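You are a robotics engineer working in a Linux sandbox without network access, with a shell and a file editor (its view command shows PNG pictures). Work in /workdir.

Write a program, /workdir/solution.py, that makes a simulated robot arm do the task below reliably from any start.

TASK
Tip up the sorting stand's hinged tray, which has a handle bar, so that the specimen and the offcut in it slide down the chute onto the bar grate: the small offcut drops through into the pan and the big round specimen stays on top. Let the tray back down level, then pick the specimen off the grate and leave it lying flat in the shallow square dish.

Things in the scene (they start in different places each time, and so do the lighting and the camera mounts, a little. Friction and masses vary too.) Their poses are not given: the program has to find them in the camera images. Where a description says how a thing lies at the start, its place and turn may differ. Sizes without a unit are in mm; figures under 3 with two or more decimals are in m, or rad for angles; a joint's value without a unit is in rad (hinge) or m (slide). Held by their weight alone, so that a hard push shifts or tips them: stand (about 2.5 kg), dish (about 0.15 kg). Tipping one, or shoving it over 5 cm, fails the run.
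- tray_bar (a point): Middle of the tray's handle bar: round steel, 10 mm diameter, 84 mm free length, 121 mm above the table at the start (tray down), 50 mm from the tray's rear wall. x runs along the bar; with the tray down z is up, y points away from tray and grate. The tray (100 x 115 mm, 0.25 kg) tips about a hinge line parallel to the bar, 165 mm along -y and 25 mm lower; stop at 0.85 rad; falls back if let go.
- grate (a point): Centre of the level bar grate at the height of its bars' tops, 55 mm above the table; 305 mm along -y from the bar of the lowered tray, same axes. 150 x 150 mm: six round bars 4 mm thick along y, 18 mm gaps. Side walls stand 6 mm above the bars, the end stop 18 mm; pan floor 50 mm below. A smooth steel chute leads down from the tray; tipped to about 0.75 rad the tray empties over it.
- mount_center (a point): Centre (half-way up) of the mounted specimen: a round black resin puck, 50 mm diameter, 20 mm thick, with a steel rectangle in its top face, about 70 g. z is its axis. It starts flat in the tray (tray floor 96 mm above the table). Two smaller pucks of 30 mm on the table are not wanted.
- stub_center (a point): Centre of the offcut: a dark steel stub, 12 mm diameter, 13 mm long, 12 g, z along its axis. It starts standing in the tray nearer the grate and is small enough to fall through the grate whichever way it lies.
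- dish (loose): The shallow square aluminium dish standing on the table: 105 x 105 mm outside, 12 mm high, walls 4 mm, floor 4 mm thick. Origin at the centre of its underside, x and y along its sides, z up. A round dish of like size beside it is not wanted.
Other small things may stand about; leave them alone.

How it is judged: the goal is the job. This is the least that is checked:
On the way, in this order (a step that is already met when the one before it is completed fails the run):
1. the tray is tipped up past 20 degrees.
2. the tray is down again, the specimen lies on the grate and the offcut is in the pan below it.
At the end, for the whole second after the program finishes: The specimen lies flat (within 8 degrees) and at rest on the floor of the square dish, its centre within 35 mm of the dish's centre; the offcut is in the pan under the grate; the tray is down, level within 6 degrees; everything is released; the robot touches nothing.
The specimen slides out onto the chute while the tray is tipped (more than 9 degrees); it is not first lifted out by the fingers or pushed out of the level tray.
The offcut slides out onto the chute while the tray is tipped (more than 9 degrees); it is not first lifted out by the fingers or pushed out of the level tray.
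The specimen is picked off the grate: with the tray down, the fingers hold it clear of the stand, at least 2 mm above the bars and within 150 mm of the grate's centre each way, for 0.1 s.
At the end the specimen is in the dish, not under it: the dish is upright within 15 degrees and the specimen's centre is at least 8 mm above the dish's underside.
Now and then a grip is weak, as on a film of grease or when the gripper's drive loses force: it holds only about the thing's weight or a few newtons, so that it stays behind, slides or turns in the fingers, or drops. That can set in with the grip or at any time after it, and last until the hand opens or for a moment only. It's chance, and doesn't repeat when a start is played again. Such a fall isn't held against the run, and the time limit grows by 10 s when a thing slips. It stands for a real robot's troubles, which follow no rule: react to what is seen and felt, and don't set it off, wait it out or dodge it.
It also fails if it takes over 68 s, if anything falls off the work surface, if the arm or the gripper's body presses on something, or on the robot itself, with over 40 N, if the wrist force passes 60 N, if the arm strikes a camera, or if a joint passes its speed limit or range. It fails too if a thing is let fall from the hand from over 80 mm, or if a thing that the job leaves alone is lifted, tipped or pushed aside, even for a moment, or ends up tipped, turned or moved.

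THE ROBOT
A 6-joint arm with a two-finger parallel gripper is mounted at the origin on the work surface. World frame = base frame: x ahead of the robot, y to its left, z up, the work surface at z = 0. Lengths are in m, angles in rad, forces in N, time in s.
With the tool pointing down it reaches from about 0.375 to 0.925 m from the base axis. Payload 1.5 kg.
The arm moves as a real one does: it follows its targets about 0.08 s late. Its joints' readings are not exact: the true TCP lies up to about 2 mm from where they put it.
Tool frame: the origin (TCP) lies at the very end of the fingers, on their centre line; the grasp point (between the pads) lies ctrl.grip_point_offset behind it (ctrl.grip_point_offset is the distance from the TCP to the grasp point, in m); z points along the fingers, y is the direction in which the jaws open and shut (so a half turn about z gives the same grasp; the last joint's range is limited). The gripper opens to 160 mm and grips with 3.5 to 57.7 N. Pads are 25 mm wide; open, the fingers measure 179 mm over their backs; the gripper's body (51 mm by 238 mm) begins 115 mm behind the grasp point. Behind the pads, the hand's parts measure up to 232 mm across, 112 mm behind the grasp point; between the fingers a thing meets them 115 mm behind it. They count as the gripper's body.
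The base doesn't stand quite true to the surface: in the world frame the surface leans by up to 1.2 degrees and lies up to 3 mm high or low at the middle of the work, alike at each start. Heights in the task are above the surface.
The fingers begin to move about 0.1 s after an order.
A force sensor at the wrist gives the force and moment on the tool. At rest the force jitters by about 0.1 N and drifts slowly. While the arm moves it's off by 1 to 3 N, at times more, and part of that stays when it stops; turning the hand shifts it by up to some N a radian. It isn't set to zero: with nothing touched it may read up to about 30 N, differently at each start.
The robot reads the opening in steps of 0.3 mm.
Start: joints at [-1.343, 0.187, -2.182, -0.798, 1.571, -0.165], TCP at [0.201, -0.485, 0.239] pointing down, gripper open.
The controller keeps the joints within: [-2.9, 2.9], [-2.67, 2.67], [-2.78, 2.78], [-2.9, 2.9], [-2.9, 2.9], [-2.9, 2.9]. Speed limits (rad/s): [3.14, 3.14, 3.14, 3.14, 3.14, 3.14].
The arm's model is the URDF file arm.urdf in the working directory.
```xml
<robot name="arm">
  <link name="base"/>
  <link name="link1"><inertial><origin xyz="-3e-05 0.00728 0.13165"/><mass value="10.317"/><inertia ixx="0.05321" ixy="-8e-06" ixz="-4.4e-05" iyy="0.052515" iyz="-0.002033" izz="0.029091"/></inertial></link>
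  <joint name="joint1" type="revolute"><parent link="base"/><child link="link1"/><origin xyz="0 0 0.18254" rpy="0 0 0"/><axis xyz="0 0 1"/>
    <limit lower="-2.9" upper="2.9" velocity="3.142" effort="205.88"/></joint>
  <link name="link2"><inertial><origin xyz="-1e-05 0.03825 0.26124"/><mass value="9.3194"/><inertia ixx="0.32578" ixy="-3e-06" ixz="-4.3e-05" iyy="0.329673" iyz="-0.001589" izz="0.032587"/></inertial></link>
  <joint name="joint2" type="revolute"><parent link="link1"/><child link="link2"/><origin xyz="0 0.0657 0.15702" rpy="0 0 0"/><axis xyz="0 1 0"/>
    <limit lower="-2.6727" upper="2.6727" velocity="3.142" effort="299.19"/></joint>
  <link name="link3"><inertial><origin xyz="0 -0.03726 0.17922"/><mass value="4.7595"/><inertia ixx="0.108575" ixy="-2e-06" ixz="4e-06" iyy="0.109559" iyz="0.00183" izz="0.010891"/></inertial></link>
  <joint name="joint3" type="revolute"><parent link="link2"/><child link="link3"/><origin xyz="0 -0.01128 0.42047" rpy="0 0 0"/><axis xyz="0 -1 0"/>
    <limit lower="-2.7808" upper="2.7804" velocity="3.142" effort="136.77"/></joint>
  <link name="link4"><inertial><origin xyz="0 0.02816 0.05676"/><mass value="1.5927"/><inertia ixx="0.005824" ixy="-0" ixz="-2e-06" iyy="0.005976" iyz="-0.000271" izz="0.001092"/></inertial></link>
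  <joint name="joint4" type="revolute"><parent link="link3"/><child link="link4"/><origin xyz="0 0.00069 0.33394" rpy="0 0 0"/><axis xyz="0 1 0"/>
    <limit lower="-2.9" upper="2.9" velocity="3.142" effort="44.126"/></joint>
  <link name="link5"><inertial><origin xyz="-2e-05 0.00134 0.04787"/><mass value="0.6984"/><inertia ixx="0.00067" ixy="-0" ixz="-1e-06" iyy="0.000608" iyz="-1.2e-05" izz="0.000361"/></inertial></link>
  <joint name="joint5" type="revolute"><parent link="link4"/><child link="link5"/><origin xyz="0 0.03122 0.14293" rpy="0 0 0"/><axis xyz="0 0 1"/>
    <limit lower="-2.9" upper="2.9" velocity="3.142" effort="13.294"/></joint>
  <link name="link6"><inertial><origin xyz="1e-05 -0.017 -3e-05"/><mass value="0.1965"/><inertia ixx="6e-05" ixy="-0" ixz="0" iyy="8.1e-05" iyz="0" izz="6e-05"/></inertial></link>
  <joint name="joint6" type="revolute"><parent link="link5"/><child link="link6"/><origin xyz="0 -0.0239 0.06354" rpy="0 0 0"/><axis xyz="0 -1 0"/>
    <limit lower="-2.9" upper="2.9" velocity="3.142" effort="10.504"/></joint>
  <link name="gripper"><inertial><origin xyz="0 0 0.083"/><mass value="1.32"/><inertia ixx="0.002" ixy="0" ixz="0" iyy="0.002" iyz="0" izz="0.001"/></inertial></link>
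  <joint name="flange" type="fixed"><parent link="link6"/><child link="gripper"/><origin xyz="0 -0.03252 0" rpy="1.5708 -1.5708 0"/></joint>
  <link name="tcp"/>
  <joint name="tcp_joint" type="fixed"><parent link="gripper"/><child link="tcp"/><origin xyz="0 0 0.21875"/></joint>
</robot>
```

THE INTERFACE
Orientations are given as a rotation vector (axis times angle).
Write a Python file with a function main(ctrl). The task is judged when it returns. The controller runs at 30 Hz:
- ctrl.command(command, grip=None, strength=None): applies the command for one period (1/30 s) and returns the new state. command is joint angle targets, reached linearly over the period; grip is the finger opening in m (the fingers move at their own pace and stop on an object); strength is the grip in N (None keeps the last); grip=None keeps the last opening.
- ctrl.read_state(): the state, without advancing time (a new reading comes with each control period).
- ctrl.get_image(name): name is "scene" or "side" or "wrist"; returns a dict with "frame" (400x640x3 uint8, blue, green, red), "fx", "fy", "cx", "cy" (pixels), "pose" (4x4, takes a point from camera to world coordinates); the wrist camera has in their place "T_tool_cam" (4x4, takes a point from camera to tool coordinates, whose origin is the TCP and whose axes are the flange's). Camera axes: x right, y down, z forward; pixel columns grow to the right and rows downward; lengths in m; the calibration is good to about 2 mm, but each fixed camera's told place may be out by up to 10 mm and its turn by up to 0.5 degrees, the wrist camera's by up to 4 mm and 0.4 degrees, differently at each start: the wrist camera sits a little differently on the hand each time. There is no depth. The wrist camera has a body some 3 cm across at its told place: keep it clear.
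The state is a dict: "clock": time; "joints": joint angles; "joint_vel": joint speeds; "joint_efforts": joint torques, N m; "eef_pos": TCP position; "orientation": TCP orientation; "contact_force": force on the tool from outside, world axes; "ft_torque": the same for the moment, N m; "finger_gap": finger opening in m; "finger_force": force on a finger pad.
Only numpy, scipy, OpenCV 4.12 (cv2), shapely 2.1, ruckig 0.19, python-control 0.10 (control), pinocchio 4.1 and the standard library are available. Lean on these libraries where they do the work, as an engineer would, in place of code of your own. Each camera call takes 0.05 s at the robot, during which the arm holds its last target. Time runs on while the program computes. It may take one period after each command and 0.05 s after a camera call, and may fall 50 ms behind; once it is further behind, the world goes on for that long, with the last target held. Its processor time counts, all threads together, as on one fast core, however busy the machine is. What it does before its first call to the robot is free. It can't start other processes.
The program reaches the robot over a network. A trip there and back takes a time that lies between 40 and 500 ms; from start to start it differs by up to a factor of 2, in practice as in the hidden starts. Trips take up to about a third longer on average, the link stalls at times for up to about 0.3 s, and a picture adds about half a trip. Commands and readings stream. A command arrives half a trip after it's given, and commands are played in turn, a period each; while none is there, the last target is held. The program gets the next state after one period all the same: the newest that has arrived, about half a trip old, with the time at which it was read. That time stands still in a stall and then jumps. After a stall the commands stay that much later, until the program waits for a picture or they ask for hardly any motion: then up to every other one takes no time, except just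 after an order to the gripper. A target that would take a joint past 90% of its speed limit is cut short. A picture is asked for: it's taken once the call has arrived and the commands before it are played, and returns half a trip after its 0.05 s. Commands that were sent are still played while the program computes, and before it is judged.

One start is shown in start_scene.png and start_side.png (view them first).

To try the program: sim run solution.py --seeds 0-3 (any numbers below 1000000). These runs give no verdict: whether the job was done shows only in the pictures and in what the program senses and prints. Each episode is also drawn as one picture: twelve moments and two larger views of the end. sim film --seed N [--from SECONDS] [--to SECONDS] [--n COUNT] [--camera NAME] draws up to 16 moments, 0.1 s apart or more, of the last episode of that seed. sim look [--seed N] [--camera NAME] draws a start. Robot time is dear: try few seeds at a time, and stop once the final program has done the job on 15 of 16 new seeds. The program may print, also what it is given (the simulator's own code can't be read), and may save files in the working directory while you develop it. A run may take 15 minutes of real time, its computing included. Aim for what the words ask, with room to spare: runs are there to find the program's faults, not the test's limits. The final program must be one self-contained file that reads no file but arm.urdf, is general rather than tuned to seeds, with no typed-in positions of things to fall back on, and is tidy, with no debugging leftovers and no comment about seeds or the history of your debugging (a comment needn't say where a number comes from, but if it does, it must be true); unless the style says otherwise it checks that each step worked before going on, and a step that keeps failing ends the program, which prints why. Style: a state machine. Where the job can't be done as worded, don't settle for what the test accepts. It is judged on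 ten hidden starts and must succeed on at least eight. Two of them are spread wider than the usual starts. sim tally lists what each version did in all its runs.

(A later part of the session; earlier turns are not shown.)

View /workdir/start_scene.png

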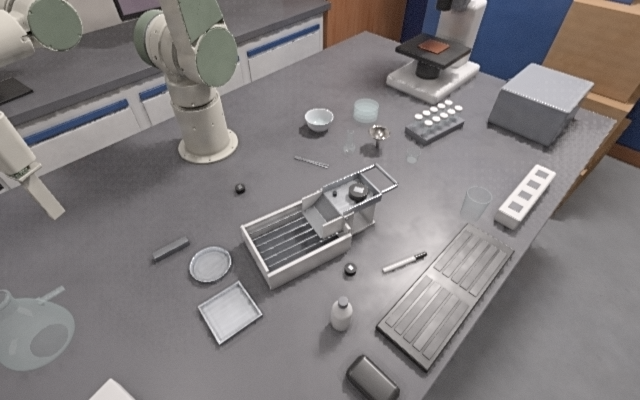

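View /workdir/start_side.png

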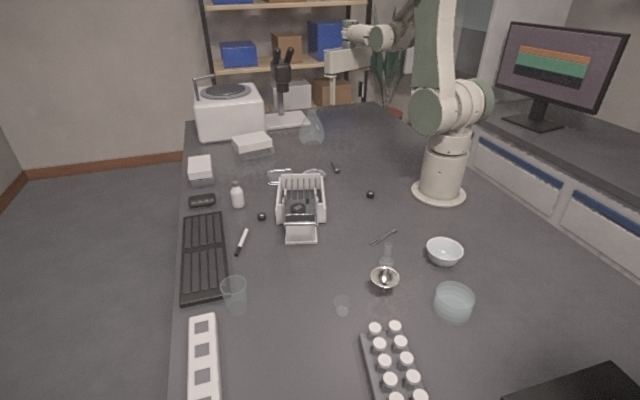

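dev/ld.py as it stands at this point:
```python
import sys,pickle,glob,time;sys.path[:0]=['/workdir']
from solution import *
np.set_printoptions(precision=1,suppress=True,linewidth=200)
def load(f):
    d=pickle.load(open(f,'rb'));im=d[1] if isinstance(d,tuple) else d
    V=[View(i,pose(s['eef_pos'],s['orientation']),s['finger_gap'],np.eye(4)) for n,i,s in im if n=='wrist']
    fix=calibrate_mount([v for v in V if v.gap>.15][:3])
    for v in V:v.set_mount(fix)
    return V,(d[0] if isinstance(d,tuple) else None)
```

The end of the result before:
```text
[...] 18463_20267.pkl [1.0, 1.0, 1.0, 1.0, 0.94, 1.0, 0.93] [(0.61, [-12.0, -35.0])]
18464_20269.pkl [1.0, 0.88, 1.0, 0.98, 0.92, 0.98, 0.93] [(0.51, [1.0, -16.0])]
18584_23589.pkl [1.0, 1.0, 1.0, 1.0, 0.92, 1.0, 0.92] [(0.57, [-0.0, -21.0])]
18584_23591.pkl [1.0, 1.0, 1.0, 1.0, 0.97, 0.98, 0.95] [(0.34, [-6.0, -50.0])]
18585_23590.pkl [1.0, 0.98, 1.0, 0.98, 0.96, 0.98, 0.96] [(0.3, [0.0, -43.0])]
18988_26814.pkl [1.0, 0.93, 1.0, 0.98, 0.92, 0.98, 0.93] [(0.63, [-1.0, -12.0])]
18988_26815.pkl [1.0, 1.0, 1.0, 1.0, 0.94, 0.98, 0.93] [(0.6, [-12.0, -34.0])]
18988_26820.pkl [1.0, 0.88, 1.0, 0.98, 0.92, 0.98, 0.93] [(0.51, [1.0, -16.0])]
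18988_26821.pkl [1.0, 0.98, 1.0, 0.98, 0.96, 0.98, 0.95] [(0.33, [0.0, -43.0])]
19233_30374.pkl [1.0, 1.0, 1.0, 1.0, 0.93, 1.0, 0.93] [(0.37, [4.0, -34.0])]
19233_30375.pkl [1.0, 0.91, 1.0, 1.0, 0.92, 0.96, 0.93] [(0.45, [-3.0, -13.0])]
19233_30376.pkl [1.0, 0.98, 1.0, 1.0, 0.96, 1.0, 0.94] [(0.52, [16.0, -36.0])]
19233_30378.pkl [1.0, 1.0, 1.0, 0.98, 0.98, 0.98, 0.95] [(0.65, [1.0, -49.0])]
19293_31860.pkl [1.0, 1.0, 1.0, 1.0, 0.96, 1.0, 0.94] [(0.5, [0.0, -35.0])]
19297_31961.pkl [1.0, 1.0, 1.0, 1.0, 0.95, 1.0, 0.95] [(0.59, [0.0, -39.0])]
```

```bash
cd /workdir; sed -n '108,/^# -* the arm/p' solution.py
```

```text

class View:
    """One wrist picture in grey, with the parts hidden by the hand blanked out."""

    def __init__(self, image, tool, gap, mount_fix):
        self.raw = cv2.cvtColor(image["frame"], cv2.COLOR_BGR2GRAY).astype(np.float32)
        self.focal = np.array([image["fx"], image["fy"]])
        self.centre = np.array([image["cx"], image["cy"]])
        self.told_mount = np.array(image["T_tool_cam"])
        self.tool, self.gap = tool, gap
        self.set_mount(mount_fix)

    def set_mount(self, mount_fix):
        mount = self.told_mount @ mount_fix
        self.camera = self.tool @ mount
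        hidden = np.zeros(self.raw.shape, np.uint8)
        hidden[308:] = 1
        for side in (-1, 1):
            finger = [(x, side * (self.gap / 2 + y), z) for x in (-0.016, 0.016)
                      for y, z in ((-0.002, 0.002), (0.011, 0.002), (-0.002, -0.11), (0.017, -0.11))]
            outline = cv2.convexHull(self.project(finger, mount).astype(np.int32))
            cv2.fillConvexPoly(hidden, outline, 1)
        self.gray = np.where(hidden, np.float32("nan"), self.raw)

    def project(self, points, camera=None):
        local = to_local(self.camera if camera is None else camera, points)
        return local[..., :2] / np.maximum(local[..., 2:], MM) * self.focal + self.centre

    def at_pixels(self, pixels, image=None):
        return cv2.remap(self.gray if image is None else image, pixels.astype(np.float32), None,
                         cv2.INTER_LINEAR, borderMode=cv2.BORDER_CONSTANT, borderValue=np.nan)

    def at_points(self, points):
        return self.at_pixels(self.project(points))

    def plan(self, frame, xs, ys):
        """The xy plane of `frame` seen from straight above; rows are y, columns are x."""
        x, y = np.meshgrid(xs, ys)
        return self.at_points(apply(frame, np.stack([x, y, 0 * x], -1)))


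def unit_normals(tangents):
    normals = tangents[:, ::-1] * [1, -1]
    return normals / np.linalg.norm(normals, axis=1, keepdims=True)


def peaks(response, least):
    """Per row, the column of the strongest response and whether it is a clear peak."""
    seen = np.isfinite(response).all(1)
    response = gaussian_filter1d(np.nan_to_num(response), 2, axis=1)
    best = response.argmax(1)
    return best, seen, seen & (best > 0) & (best < response.shape[1] - 1) & (response.max(1) > least)


def pad_edges(gap):
    """Points on the pads' outlines in the tool frame, with their outward and lengthwise directions."""
    rows = []
    for side, far, near, thickness in PAD_OUTLINES:
        face, back = side * gap / 2 / MM, side * (gap / 2 / MM + thickness)
        for x in np.linspace(-5, 7, 10):
            rows += [(x, face, 0, 0, 0, 1, 1, 0, 0), (x, back, -PAD_LENGTH, 0, 0, -1, 1, 0, 0)]
        for z in np.linspace(-58, -6, 12):
            rows += [(far, face, z, -1, 0, 0, 0, 0, 1), (near, back, z, 1, 0, 0, 0, 0, 1)]
    return np.split(np.array(rows) * MM, 3, axis=1)


def calibrate_mount(views):
    """Correction of the told camera mount that puts the dark pads where they are seen, or None."""
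    spread = np.array([4 * MM] * 3 + [0.006] * 3)
    x = np.zeros(6)

    def camera(view, x):
        return view.told_mount @ pose(x[:3], x[3:])

    def measure(view, reach):
        points, outward, along = pad_edges(view.gap)
        pixels, out, ahead = (view.project(points + d, camera(view, x)) for d in (0, outward, along))
        normals = unit_normals(ahead - pixels)
        normals *= np.sign(((out - pixels) * normals).sum(1))[:, None]
        steps = np.arange(-reach, reach + 0.01, 0.2)
        scan = pixels[:, None] + normals[:, None] * steps[:, None]
        outer, inner = (view.at_pixels(scan + s * normals[:, None], view.raw) for s in (1, -1))
        best, _, good = peaks((outer - inner) / (inner + 40), 0.08)
        return view, points[good], (pixels + normals * steps[best, None])[good], normals[good]

    def residuals(x):
        return np.concatenate([((view.project(points, camera(view, x)) - pixels) * normals).sum(1)
                               for view, points, pixels, normals in found] + [x / spread])

    for reach in (12, 7, 4, 3):
        found = [measure(view, reach) for view in views]
        result = least_squares(residuals, x, loss="soft_l1", f_scale=0.5, x_scale=spread, max_nfev=10)
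        x = result.x
    matched = np.sum(np.abs(result.fun[:-6]) < 1) / (len(views) * len(pad_edges(0)[0]))
    return pose(x[:3], x[3:]) if matched > 0.5 else None


class Strips:
    """A rigid set of bright strips whose pose can be fitted to pictures."""

    def __init__(self, strips):
        rows = [((across, t, z, 1, 0, 0, width) if axis else (t, across, z, 0, 1, 0, width))
                for axis, across, z, start, stop, width in strips for t in np.arange(start, stop + 0.1, 6)]
        rows = np.array(rows, float)
        self.points, self.across, self.width = rows[:, :3] * MM, rows[:, 3:6], rows[:, 6] * MM

    def measure(self, view, frame, reach):
        """Search across each strip for its middle: offsets, which are in view, which were found."""
        steps = np.arange(-reach, reach + 1e-6, 0.25 * MM)
        half, edge = np.maximum(self.width / 2, 1.8 * MM), 1.2 * MM

        def scan(shift):
            offsets = (steps + shift[:, None])[..., None]
            return view.at_points(apply(frame, self.points[:, None] + self.across[:, None] * offsets))

        best, seen, good = peaks(scan(edge - half) - scan(-edge - half)
                                 + scan(half - edge) - scan(half + edge), 15)
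        return steps[best], seen, good

    def match(self, view, frame):
        """Share of the strips in view that lie where `frame` puts them."""
        offsets, seen, good = self.measure(view, frame, 4 * MM)
        return np.sum(good & (np.abs(offsets) < 1.6 * MM)) / max(seen.sum(), len(seen) / 2)

    def fit(self, views, frame, reaches=(0.007, 0.004, 0.003), spread=(0.02,) * 3 + (0.005, 0.005, 0.1)):
        x = np.zeros(6)

        def locate(view, current, reach):
            offsets, _, good = self.measure(view, current, reach)
            middles = (self.points + self.across * offsets[:, None])[good]
            pixels = view.project(apply(current, middles))
            ahead = view.project(apply(current, middles + np.cross(self.across[good], (0, 0, MM))))
            return view, self.points[good], pixels, unit_normals(ahead - pixels)

        def residuals(x):
            current = frame @ pose(x[:3], x[3:])
            return np.concatenate([((view.project(apply(current, points)) - pixels) * normals).sum(1)
                                   for view, points, pixels, normals in found] + [x / spread])

        for reach in reaches:
            found = [locate(view, frame @ pose(x[:3], x[3:]), reach) for view in views]
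            x = least_squares(residuals, x, loss="soft_l1", f_scale=0.5, x_scale=spread, max_nfev=8).x
        return frame @ pose(x[:3], x[3:])


STAND = Strips(GRATE_STRIPS + TRAY_STRIPS)
GRATE = Strips(GRATE_STRIPS)
TRAY = Strips(TRAY_STRIPS)
DISH = Strips(DISH_STRIPS)


def turned_plans(view, origin, cell, half, angles):
    """Log-brightness plan views about `origin` at several headings, each with its frame."""
    grid = np.arange(-half, half + 1) * cell
    plan = np.log(view.plan(origin, grid, grid) + 20)
    for degrees in angles:
        turn = cv2.getRotationMatrix2D((half, half), degrees, 1)
        yield (cv2.warpAffine(plan, turn, plan.shape, borderValue=np.nan),
               origin @ pose(rotvec=(0, 0, np.radians(degrees))))


def best_places(score, cell, count=1, spacing=0.025):
    """The highest well separated maxima of a centred square score map: (score, [x, y, 0])."""
    score = np.nan_to_num(score, nan=-1e3).astype(np.float32)
    for _ in range(count):
        _, value, _, pixel = cv2.minMaxLoc(score)
        yield value, np.r_[(np.array(pixel) - (len(score) - 1) / 2) * cell, 0]
        cv2.circle(score, pixel, int(spacing / cell), -1e3, -1)


def find_stand(view):
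    """Search a plan view for the grate's pattern at every heading, then fit it; None if it is not there."""
    cell = 3 * MM
    candidates = []
    origin = pose((*view.camera[:2, 3], GRATE_HEIGHT))
    for plan, frame in turned_plans(view, origin, cell, 140, range(0, 180, 3)):
        end, bar = (cv2.blur(np.nan_to_num(2 * plan - np.roll(plan, 2, axis)
                                           - np.roll(plan, -2, axis)).clip(-0.4, 0.4), size)
                    for axis, size in ((0, (45, 1)), (1, (1, 39))))
        bars = sum(np.roll(bar, round(x / 3), 1) for x in (-79, -55, -33, -11, 11, 33, 55, 79))
        for sign in (1, -1):
            score = (bars + 2 * np.roll(end, 26 * sign, 0)
                     + sum(np.roll(bar, (-35 * sign, x), (0, 1)) for x in (-26, 26)))
            value, place = next(best_places(score, cell))
            candidates.append((value, frame @ pose(place, (0, 0, np.pi * (sign < 0)))))
    for _, frame in sorted(candidates, key=lambda c: -c[0])[:5]:
        frame = STAND.fit([view], frame)
        if GRATE.match(view, frame) > 0.7 and TRAY.match(view, frame) > 0.4:
            return frame
    return None


def fit_dish(view, dish, least_match=0.7):
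    """Refine the dish's place and turn on the table; None if its rim is not there."""
    dish = DISH.fit([view], dish, spread=(0.02, 0.02, 1e-5, 1e-5, 1e-5, 0.1))
    return dish if DISH.match(view, dish) > least_match else None


def find_dish(view, stand):
    """Search a plan view for a bright square of the dish's size clear of the stand; None if absent."""
    cell, side = 2.5 * MM, 21
    candidates = []
    origin = stand @ pose((*to_local(stand, view.camera[:3, 3])[:2], DISH_RIM - GRATE_HEIGHT))
    for plan, frame in turned_plans(view, origin, cell, 220, range(0, 90, 5)):
        half_sides = []
        for axis, size in ((0, (17, 1)), (1, (1, 17))):
            rise = np.nan_to_num(np.roll(plan, -1, axis) - np.roll(plan, 1, axis))
            for sign in (1, -1):
                edge = cv2.blur(cv2.dilate((sign * rise).clip(0, 0.25), np.ones((2, 2))), size)
                half_sides += [np.roll(edge, (sign * side, along), (axis, 1 - axis)) for along in (-11, 11)]
        for value, place in best_places(np.min(half_sides, 0) + np.mean(half_sides, 0), cell, 4):
            if stand_height(to_local(stand, apply(frame, place))) < 0:
                candidates.append((value, frame @ pose(place - (0, 0, DISH_RIM))))
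    for _, frame in sorted(candidates, key=lambda c: -c[0])[:8]:
        dish = fit_dish(view, frame)
        if dish is not None:
            return dish
    return None


def ring_statistics(image, cell, inner, outer):
    """Mean and standard deviation of `image` over a ring about every pixel; NaN where not in view."""
    reach = np.arange(-int(outer / cell), int(outer / cell) + 1) * cell
    radius = np.hypot(*np.meshgrid(reach, reach))
    kernel = ((radius >= inner) & (radius <= outer)).astype(np.float32)
    known = np.nan_to_num(image)
    seen, total, squares = (cv2.filter2D(layer, -1, kernel / kernel.sum(), borderType=cv2.BORDER_CONSTANT)
                            for layer in (np.isfinite(image).astype(np.float32), known, known ** 2))
    seen[seen < 0.9] = np.nan
    return total / seen, np.sqrt(np.maximum(squares / seen - (total / seen) ** 2, 0))


def steel_centre(view, frame):
    """Middle of the specimen's steel rectangle near `frame`'s origin, or None."""
    cell = 0.5 * MM
    grid = np.arange(-44, 45) * cell
    patch = np.nan_to_num(view.plan(frame, grid, grid))
    level = (np.median(patch[36:53, 36:53]) + np.percentile(patch, 30)) / 2
    contours, _ = cv2.findContours((patch > level).astype(np.uint8), cv2.RETR_EXTERNAL, cv2.CHAIN_APPROX_NONE)
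    for contour in contours:
        centre, sides, _ = cv2.minAreaRect(contour)
        if (cv2.pointPolygonTest(contour, (44, 44), False) > 0
                and np.all(np.abs(np.sort(sides) * cell - STEEL_SIDES) < 4 * MM)
                and cv2.contourArea(contour) > 0.75 * np.prod(sides)):
            return apply(frame, np.r_[grid[0] + np.array(centre) * cell, 0])
    return None


def outline_score(plan, cell):
    """About every pixel, how much of a specimen-sized circle is lined with edges of either sign."""
    smooth = cv2.GaussianBlur(plan, (0, 0), 1.2 * MM / cell)
    slope_y, slope_x = (np.nan_to_num(slope) for slope in np.gradient(smooth, cell / MM))
    slope = slope_x + 1j * slope_y
    doubled = slope ** 2 / (np.abs(slope) ** 2 + 0.012 ** 2)
    reach = np.arange(-int(0.028 / cell), int(0.028 / cell) + 1) * cell
    place = reach + 1j * reach[:, None]
    weight = np.exp(-0.5 * ((np.abs(place) - SPECIMEN_DIAMETER / 2) / MM) ** 2)
    ring = weight / weight.sum() * np.exp(2j * np.angle(place))
    return sum(cv2.filter2D(part(doubled).astype(np.float32), -1, part(ring)) for part in (np.real, np.imag))


def log_plan(view, frame, reach, cell):
    half = int((reach + 0.03) / cell)
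    grid = np.arange(-half, half + 1) * cell
    return np.log(view.plan(frame, grid, grid) + 20)


def steel_faces(view, top, reach):
    """(score, world point) of specimen faces in `top`'s xy plane, known by their steel rectangle."""
    cell = 1.5 * MM
    plan = log_plan(view, top, reach, cell)
    core, _ = ring_statistics(plan, cell, 0, 7 * MM)
    resin, resin_spread = ring_statistics(plan, cell, 17 * MM, 22 * MM)
    found = [(value, steel_centre(view, top @ pose(place)))
             for value, place in best_places(core - resin - 2 * resin_spread, cell, 6) if value > 0.1]
    return [(value, centre) for value, centre in found if centre is not None]


def plain_faces(view, top, reach, earlier):
    """The same for a specimen lying face down: an even, dark disc that `earlier` does not show."""
    cell = 1.25 * MM
    plan, before = (log_plan(v, top, reach, cell) for v in (view, earlier))
    face, face_spread = ring_statistics(plan, cell, 0, 21 * MM)
    darkened = np.nan_to_num(ring_statistics(before - plan, cell, 0, 21 * MM)[0] - np.nanmedian(before - plan))
    score = (outline_score(plan, cell) - 2 * face_spread + darkened.clip(-0.5, 0.25)
             - 2 * np.maximum(face - np.log(130), 0))
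    return [(value, apply(top, place)) for value, place in best_places(score, cell, 3) if value > 0.25]


def offcut_contrast(view, stand):
    """Log contrast of the darkest offcut-sized spot in the tray or on the chute's foot.

    A spot has to be darker than its surroundings in most directions, which the walls' shadows are not.
    """
    reach = 11
    angles = np.radians(np.arange(0, 360, 30))
    shifts = np.round(reach * np.c_[np.sin(angles), np.cos(angles)]).astype(int)
    contrast = 0.0
    for height, y_from, y_to in ((TRAY_FLOOR, 142, 248), (CHUTE_FOOT, 78, 112)):
        plan = view.plan(stand @ pose((0, 0, height + 4 * MM)),
                         np.arange(-42, 43) * MM, np.arange(y_from, y_to) * MM)
        plan = cv2.GaussianBlur(np.log(np.nan_to_num(plan, nan=np.nanmedian(plan)) + 20), (0, 0), 2.0)
        padded = np.pad(plan, reach, mode="edge")
        around = [np.roll(padded, shift, (0, 1))[reach:-reach, reach:-reach] for shift in shifts]
        contrast = max(contrast, (np.sort(around, 0)[3] - plan).max())
    return contrast


def plan_grasp(view, earlier, stand, specimen, present_yaw):
    """Turn of the hand and fingertip height (stand frame) that keep the fingers clear of things.

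    The stand's shape is known. Beside it, thin bright lines count as a dish's rim, and edges in the
    `earlier` picture as things to keep away from.
    """
    on_table = specimen[2] < -GRATE_HEIGHT / 2
    lowest = specimen[2] + (0.007 if on_table else 0.005)
    grid = np.arange(-70, 71) * MM
    now, before = (np.nan_to_num(v.plan(stand @ pose(specimen + (0, 0, DISH_RIM)), grid, grid))
                   for v in (view, earlier))
    rims = on_table & (cv2.morphologyEx(now, cv2.MORPH_TOPHAT, np.ones((13, 13))) > 25)
    things = on_table & (cv2.morphologyEx(before, cv2.MORPH_GRADIENT, np.ones((7, 7))) > 22)

    def swept(yaw, margin):
        """Points under the closing fingers, relative to the specimen."""
        x, y = np.meshgrid(np.linspace(-1, 1, 21) * (FINGER_WIDTH / 2 + margin),
                           np.linspace(SPECIMEN_DIAMETER / 2 + 2 * MM,
                                       SPECIMEN_OPENING / 2 + FINGER_THICKNESS + margin, 15))
        x, y = np.r_[x, x], np.r_[y, -y]
        return apply(pose(rotvec=(0, 0, yaw)), np.stack([x, y, 0 * x], -1))

    def share(mask, points):
        cells = np.round((points - grid[0]) / MM).astype(int)
        return mask[cells[..., 1], cells[..., 0]].mean()

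    def tip_height(points):
        rim = DISH_RIM - GRATE_HEIGHT if share(rims, points) > 0.02 else -np.inf
        return max(lowest, stand_height(specimen + points).max() + 3 * MM, rim + 2 * MM)

    def cost(yaw):
        near, wide = swept(yaw, 3 * MM), swept(yaw, 8 * MM)
        return (tip_height(near) + 0.1 * tip_height(wide) + 0.02 * share(things, wide)
                + 1e-4 * abs(yaw - present_yaw))

    yaw = min(np.radians(np.arange(-85, 86, 5)), key=cost)
    return yaw, tip_height(swept(yaw, 3 * MM))


# ---------------------------------------------------------------- the arm
```

```bash
cd /workdir; python - <<'E'
s=open('solution.py').read()
def rep(a,b,n=1):
    global s
    assert s.count(a)==n,(a,s.count(a))
    s=s.replace(a,b)
i=s.index("    def fit(self, views");j=s.index("STAND = Strips")
s=s[:i]+'''    def fit(self, view, frame, spread=(0.02, 0.02, 0.02, 0.005, 0.005, 0.1)):
        """Refine `frame`; `spread` is how far its place and turn may be out along each axis."""
        x = np.zeros(6)

        def residuals(x):
            projected = view.project(apply(frame @ pose(x[:3], x[3:]), self.points[good]))
            return np.r_[((projected - pixels) * normals).sum(1), x / spread]

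        for reach in (7 * MM, 4 * MM, 3 * MM):
            current = frame @ pose(x[:3], x[3:])
            offsets, _, good = self.measure(view, current, reach)
            middles = (self.points + self.across * offsets[:, None])[good]
            pixels = view.project(apply(current, middles))
            ahead = view.project(apply(current, middles + np.cross(self.across[good], (0, 0, MM))))
            normals = unit_normals(ahead - pixels)
            x = least_squares(residuals, x, loss="soft_l1", f_scale=0.5, x_scale=spread, max_nfev=8).x
        return frame @ pose(x[:3], x[3:])


'''+s[j:]
rep(".fit([view], ",".fit(view, ",4)
rep("        hidden[308:] = 1\n","        hidden[308:] = 1    # the gripper's body\n")
rep("        bars = sum(np.roll","        # Bright lines of the bars and side walls; the end stop and the walls' rear halves fix the direction.\n        bars = sum(np.roll")
rep("        half_sides = []\n","        half_sides = []     # all eight have to show an edge, which rules out the round dish\n")
rep('''    darkened = np.nan_to_num(ring_statistics(before - plan, cell, 0, 21 * MM)[0] - np.nanmedian(before - plan))
''','''    change = before - plan
    darkened = np.nan_to_num(ring_statistics(change, cell, 0, 21 * MM)[0] - np.nanmedian(change))
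''')
rep('''def log_plan(view, frame, reach, cell):
''','''def log_plan(view, frame, reach, cell):
    """Log-brightness plan view that holds any specimen within `reach` of `frame`'s origin."""
''')
rep('''    """The same for a specimen lying face down: an even, dark disc that `earlier` does not show."""''','''    """(score, world point) of a specimen lying face down: an even, dark disc not in `earlier`."""''')
rep("    hidden" if False else "    doubled = slope ** 2 / (np.abs(slope) ** 2 + 0.012 ** 2)","    doubled = slope ** 2 / (np.abs(slope) ** 2 + 0.012 ** 2)    # doubling the angle drops the sign")
open('solution.py','w').write(s)
E
awk 'length>110{print FILENAME":"FNR": "length}' solution.py; md5sum solution.py; sim run solution.py --seeds 1000-1007 | tee f1.log | grep -v -E ' s  [A-Z_]+$'
```

```text
b418f4fcc7a8cb2c12fce21bc0167d14  solution.py
seed 1000: ran (32.94 s, 0.17 s of it while the program computed)
  peaks (forces smoothed over 0.04 s; joint_speed as a share of its limit): {'wrist_N': 8.61, 'joint_speed': 0.58}
  printed:
     31.6 s  the specimen is 4 mm from the dish's centre
     31.6 s  done: the specimen lies in the square dish
seed 1001: ran (33.72 s, 0.16 s of it while the program computed)
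  peaks (forces smoothed over 0.04 s; joint_speed as a share of its limit): {'wrist_N': 10.54, 'joint_speed': 0.58}
  printed:
     32.4 s  the specimen is 3 mm from the dish's centre
     32.4 s  done: the specimen lies in the square dish
seed 1002: ran (32.86 s, 0.16 s of it while the program computed)
  peaks (forces smoothed over 0.04 s; joint_speed as a share of its limit): {'wrist_N': 12.17, 'joint_speed': 0.57}
  printed:
     31.5 s  the specimen is 2 mm from the dish's centre
     31.5 s  done: the specimen lies in the square dish
seed 1003: ran (34.48 s, 0.2 s of it while the program computed)
  peaks (forces smoothed over 0.04 s; joint_speed as a share of its limit): {'wrist_N': 13.06, 'joint_speed': 0.58}
  printed:
     33.1 s  the specimen is 3 mm from the dish's centre
     33.1 s  done: the specimen lies in the square dish
seed 1004: ran (32.95 s, 0.21 s of it while the program computed)
  peaks (forces smoothed over 0.04 s; joint_speed as a share of its limit): {'wrist_N': 7.94, 'joint_speed': 0.58}
  printed:
     31.6 s  the specimen is 3 mm from the dish's centre
     31.6 s  done: the specimen lies in the square dish
seed 1005: ran (34.34 s, 0.16 s of it while the program computed)
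  peaks (forces smoothed over 0.04 s; joint_speed as a share of its limit): {'wrist_N': 13.41, 'joint_speed': 0.59}
  printed:
     32.9 s  the specimen is 3 mm from the dish's centre
     32.9 s  done: the specimen lies in the square dish
seed 1006: ran (34.17 s, 0.17 s of it while the program computed)
  peaks (forces smoothed over 0.04 s; joint_speed as a share of its limit): {'wrist_N': 10.04, 'joint_speed': 0.57}
  printed:
     32.8 s  the specimen is 3 mm from the dish's centre
     32.8 s  done: the specimen lies in the square dish
seed 1007: ran (32.46 s, 0.21 s of it while the program computed)
  peaks (forces smoothed over 0.04 s; joint_speed as a share of its limit): {'wrist_N': 9.16, 'joint_speed': 0.58}
  printed:
     31.1 s  the specimen is 3 mm from the dish's centre
     31.1 s  done: the specimen lies in the square dish
seed 1000 drawn, picture: /workdir/pics/film_46_1000.png
seed 1001 drawn, picture: /workdir/pics/film_46_1001.png
seed 1002 drawn, picture: /workdir/pics/film_46_1002.png
seed 1003 drawn, picture: /workdir/pics/film_46_1003.png
seed 1004 drawn, picture: /workdir/pics/film_46_1004.png
seed 1005 drawn, picture: /workdir/pics/film_46_1005.png
seed 1006 drawn, picture: /workdir/pics/film_46_1006.png
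seed 1007 drawn, picture: /workdir/pics/film_46_1007.png
8 run
```

```bash
cd /workdir; sim run solution.py --seeds 1008-1015 | tee f2.log | grep -v -E ' s  [A-Z_]+$'; python -c "
import cv2,glob,numpy as np
fs=sorted(glob.glob('pics/film_*_10[01][0-9].png'),key=lambda f:f[-8:]);print(len(fs))
t=[]
for f in fs:
    a=cv2.imread(f);t.append(np.hstack([cv2.resize(a[675:,:600],(300,225),interpolation=cv2.INTER_AREA),a[450:675,900:]]))
cv2.imwrite('m.png',np.vstack([np.hstack(t[i:i+3]+[t[0]*0]*(3-len(t[i:i+3]))) for i in range(0,16,3)]))"
```

View /workdir/m.png

```text
seed 1008: ran (32.94 s, 0.17 s of it while the program computed)
  peaks (forces smoothed over 0.04 s; joint_speed as a share of its limit): {'wrist_N': 11.0, 'joint_speed': 0.59}
  printed:
     31.6 s  the specimen is 3 mm from the dish's centre
     31.6 s  done: the specimen lies in the square dish
seed 1009: ran (33.12 s, 0.24 s of it while the program computed)
  peaks (forces smoothed over 0.04 s; joint_speed as a share of its limit): {'wrist_N': 9.4, 'joint_speed': 0.59}
  printed:
     31.7 s  the specimen is 2 mm from the dish's centre
     31.7 s  done: the specimen lies in the square dish
seed 1010: ran (34.57 s, 0.24 s of it while the program computed)
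  peaks (forces smoothed over 0.04 s; joint_speed as a share of its limit): {'wrist_N': 11.3, 'joint_speed': 0.59}
  printed:
     33.2 s  the specimen is 3 mm from the dish's centre
     33.2 s  done: the specimen lies in the square dish
seed 1011: ran (34.78 s, 0.1 s of it while the program computed)
  peaks (forces smoothed over 0.04 s; joint_speed as a share of its limit): {'wrist_N': 11.98, 'joint_speed': 0.58}
  printed:
     33.4 s  the specimen is 3 mm from the dish's centre
     33.4 s  done: the specimen lies in the square dish
seed 1012: ran (33.67 s, 0.15 s of it while the program computed)
  peaks (forces smoothed over 0.04 s; joint_speed as a share of its limit): {'wrist_N': 13.21, 'joint_speed': 0.46}
  printed:
     32.3 s  the specimen is 1 mm from the dish's centre
     32.3 s  done: the specimen lies in the square dish
seed 1013: ran (32.14 s, 0.15 s of it while the program computed)
  peaks (forces smoothed over 0.04 s; joint_speed as a share of its limit): {'wrist_N': 13.39, 'joint_speed': 0.46}
  printed:
     30.8 s  the specimen is 2 mm from the dish's centre
     30.8 s  done: the specimen lies in the square dish
seed 1014: ran (31.4 s, 0.15 s of it while the program computed)
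  peaks (forces smoothed over 0.04 s; joint_speed as a share of its limit): {'wrist_N': 13.87, 'joint_speed': 0.59}
  printed:
     30.0 s  the specimen is 4 mm from the dish's centre
     30.0 s  done: the specimen lies in the square dish
seed 1015: ran (33.52 s, 0.15 s of it while the program computed)
  peaks (forces smoothed over 0.04 s; joint_speed as a share of its limit): {'wrist_N': 11.55, 'joint_speed': 0.59}
  printed:
     32.1 s  the specimen is 2 mm from the dish's centre
     32.1 s  done: the specimen lies in the square dish
seed 1008 drawn, picture: /workdir/pics/film_54_1008.png
seed 1009 drawn, picture: /workdir/pics/film_54_1009.png
seed 1010 drawn, picture: /workdir/pics/film_54_1010.png
seed 1011 drawn, picture: /workdir/pics/film_54_1011.png
seed 1012 drawn, picture: /workdir/pics/film_54_1012.png
seed 1013 drawn, picture: /workdir/pics/film_54_1013.png
seed 1014 drawn, picture: /workdir/pics/film_54_1014.png
seed 1015 drawn, picture: /workdir/pics/film_54_1015.png
8 run
16
```

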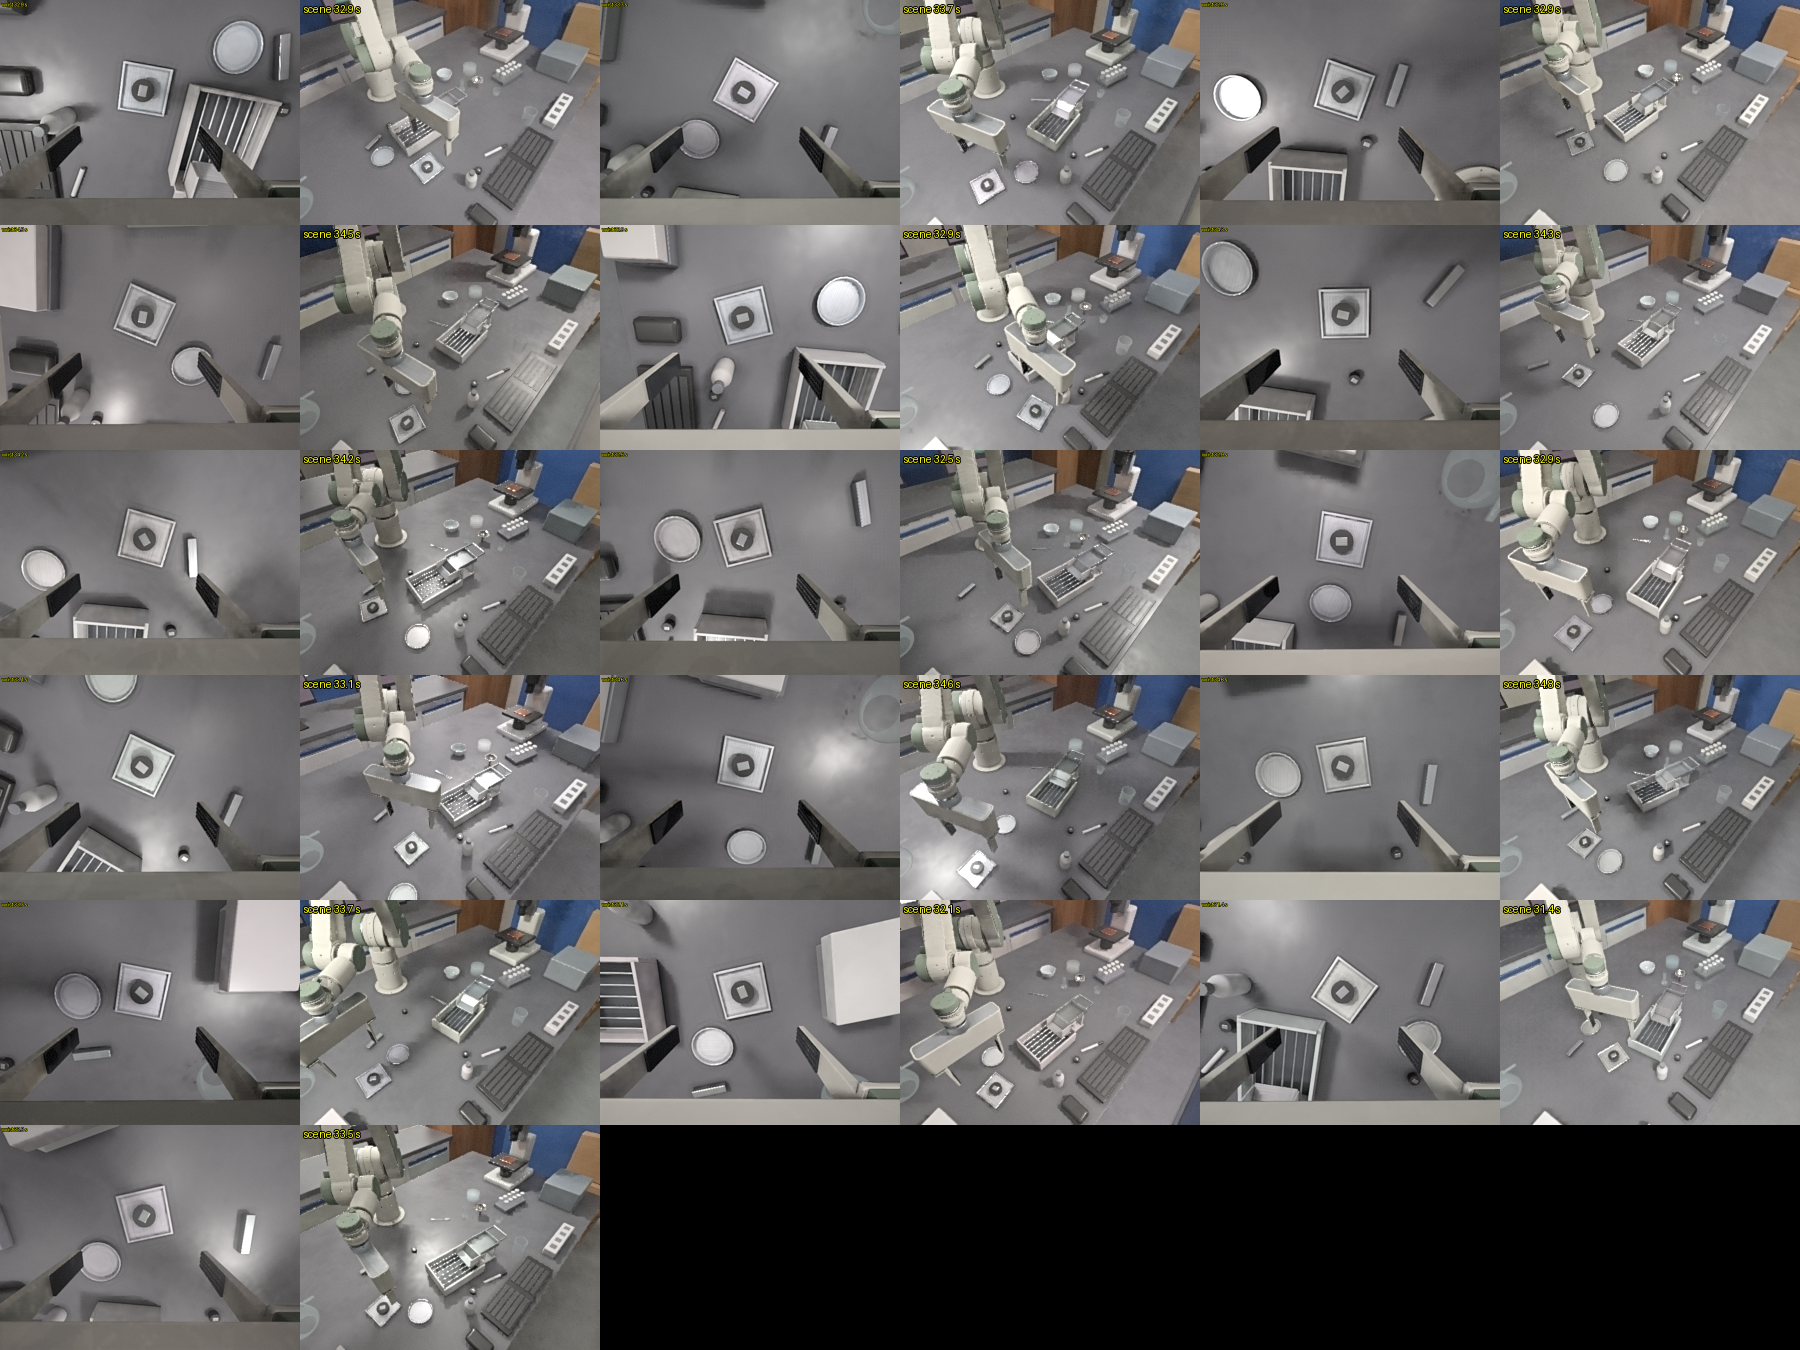

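```bash
cd /workdir; md5sum solution.py; grep -c -e "trying again" -e slipped -e "not felt" f1.log f2.log; sim tally | tail -25; rm -rf m.png m2.png __pycache__
```

```text
b418f4fcc7a8cb2c12fce21bc0167d14  solution.py
f1.log:0
f2.log:0
versions 1-1: 1 runs
version 2, dev/p1.py: 1 runs, on seeds 0; peak wrist force 64 N, highest fall 0 mm, largest shift of a thing to be left alone 0 mm
version 3, dev/p1.py: 1 runs, on seeds 0; peak wrist force 3 N, highest fall 0 mm, largest shift of a thing to be left alone 0 mm
version 4, dev/p2.py: 4 runs, on seeds 1-4; peak wrist force 0 N, highest fall 0 mm, largest shift of a thing to be left alone 0 mm
version 5, dev/p3.py: 3 runs, on seeds 1,4,6; peak wrist force 16 N, highest fall 0 mm, largest shift of a thing to be left alone 0 mm
version 6, dev/p4.py: 4 runs, on seeds 0-3; peak wrist force 9 N, highest fall 25 mm, largest shift of a thing to be left alone 0 mm
version 7, dev/run.py: 4 runs, on seeds 4-7; peak wrist force 14 N, highest fall 29 mm, largest shift of a thing to be left alone 0 mm
version 8, dev/d1.py: 2 runs, on seeds 8-9; peak wrist force 14 N, highest fall 34 mm, largest shift of a thing to be left alone 0 mm
version 9, dev/d2.py: 2 runs, on seeds 10-11; peak wrist force 13 N, highest fall 61 mm, largest shift of a thing to be left alone 0 mm
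version 10, dev/d1.py: 7 runs, on seeds 12-14,16; peak wrist force 13 N, highest fall 40 mm, largest shift of a thing to be left alone 9 mm
version 11, dev/d2.py: 3 runs, on seeds 15-17; peak wrist force 13 N, highest fall 81 mm, largest shift of a thing to be left alone 0 mm
version 12, dev/pan.py: 6 runs, on seeds 9,18-22; peak wrist force 15 N, highest fall 34 mm, largest shift of a thing to be left alone 0 mm
version 13, solution.py as it stands: 16 runs, on seeds 1000-1015; peak wrist force 14 N, highest fall 30 mm, largest shift of a thing to be left alone 0 mm
```

```bash
cd /workdir; cat > dev/t15.py <<'E'
from ld import *
r=[]
for f in sorted(glob.glob('data/b/r_18988*')):
    V,log=load(f);S=STAND.fit(V[4],find_stand(V[1]));g=np.arange(-.11,.11,.0006)
    r.append(np.hstack([np.nan_to_num(V[k].plan(S@pose((.02,-.15,-.04)),g,g)) for k in (1,2,7,-1)]))
a=np.vstack(r).astype('u1');a[::61,::3]=255;a[::3,::61]=255;cv2.imwrite('m.png',a)
E
python dev/t15.py
```

View /workdir/m.png

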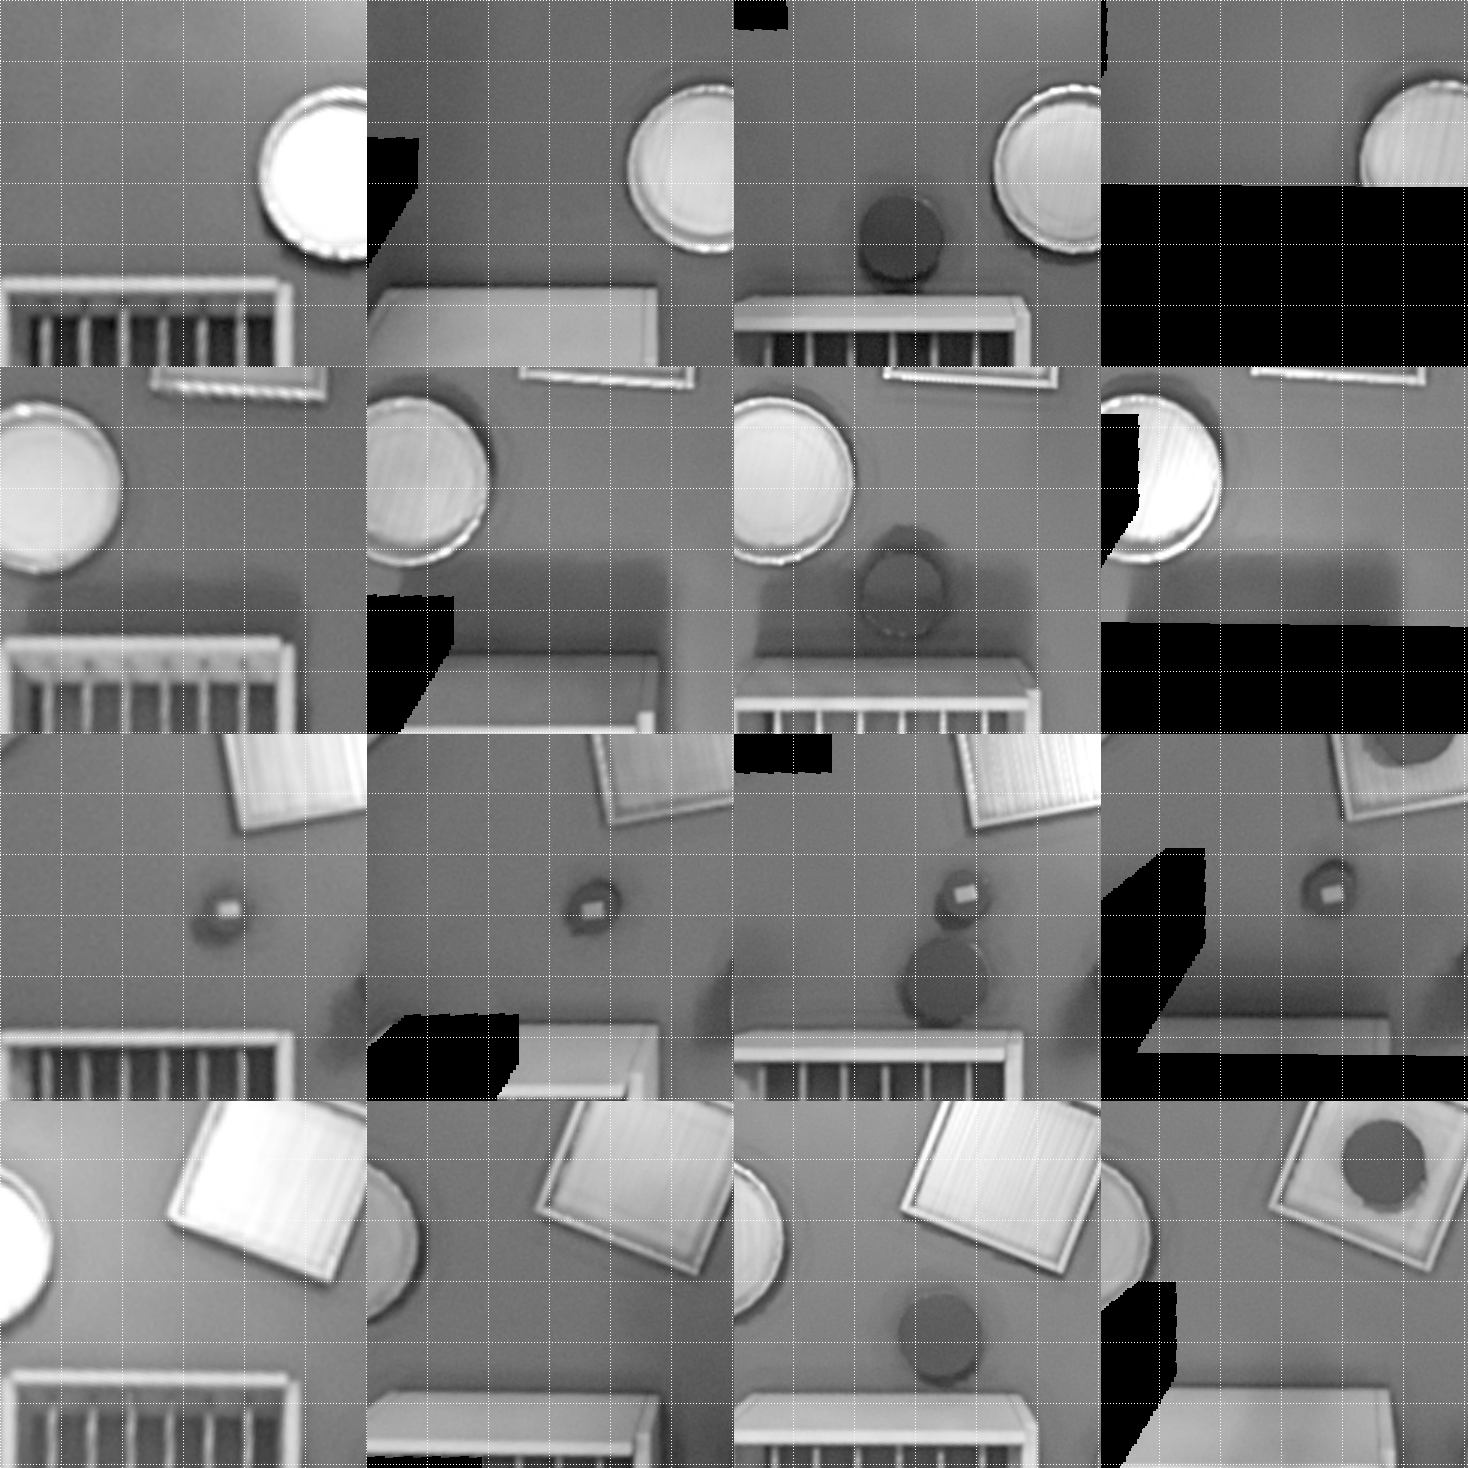

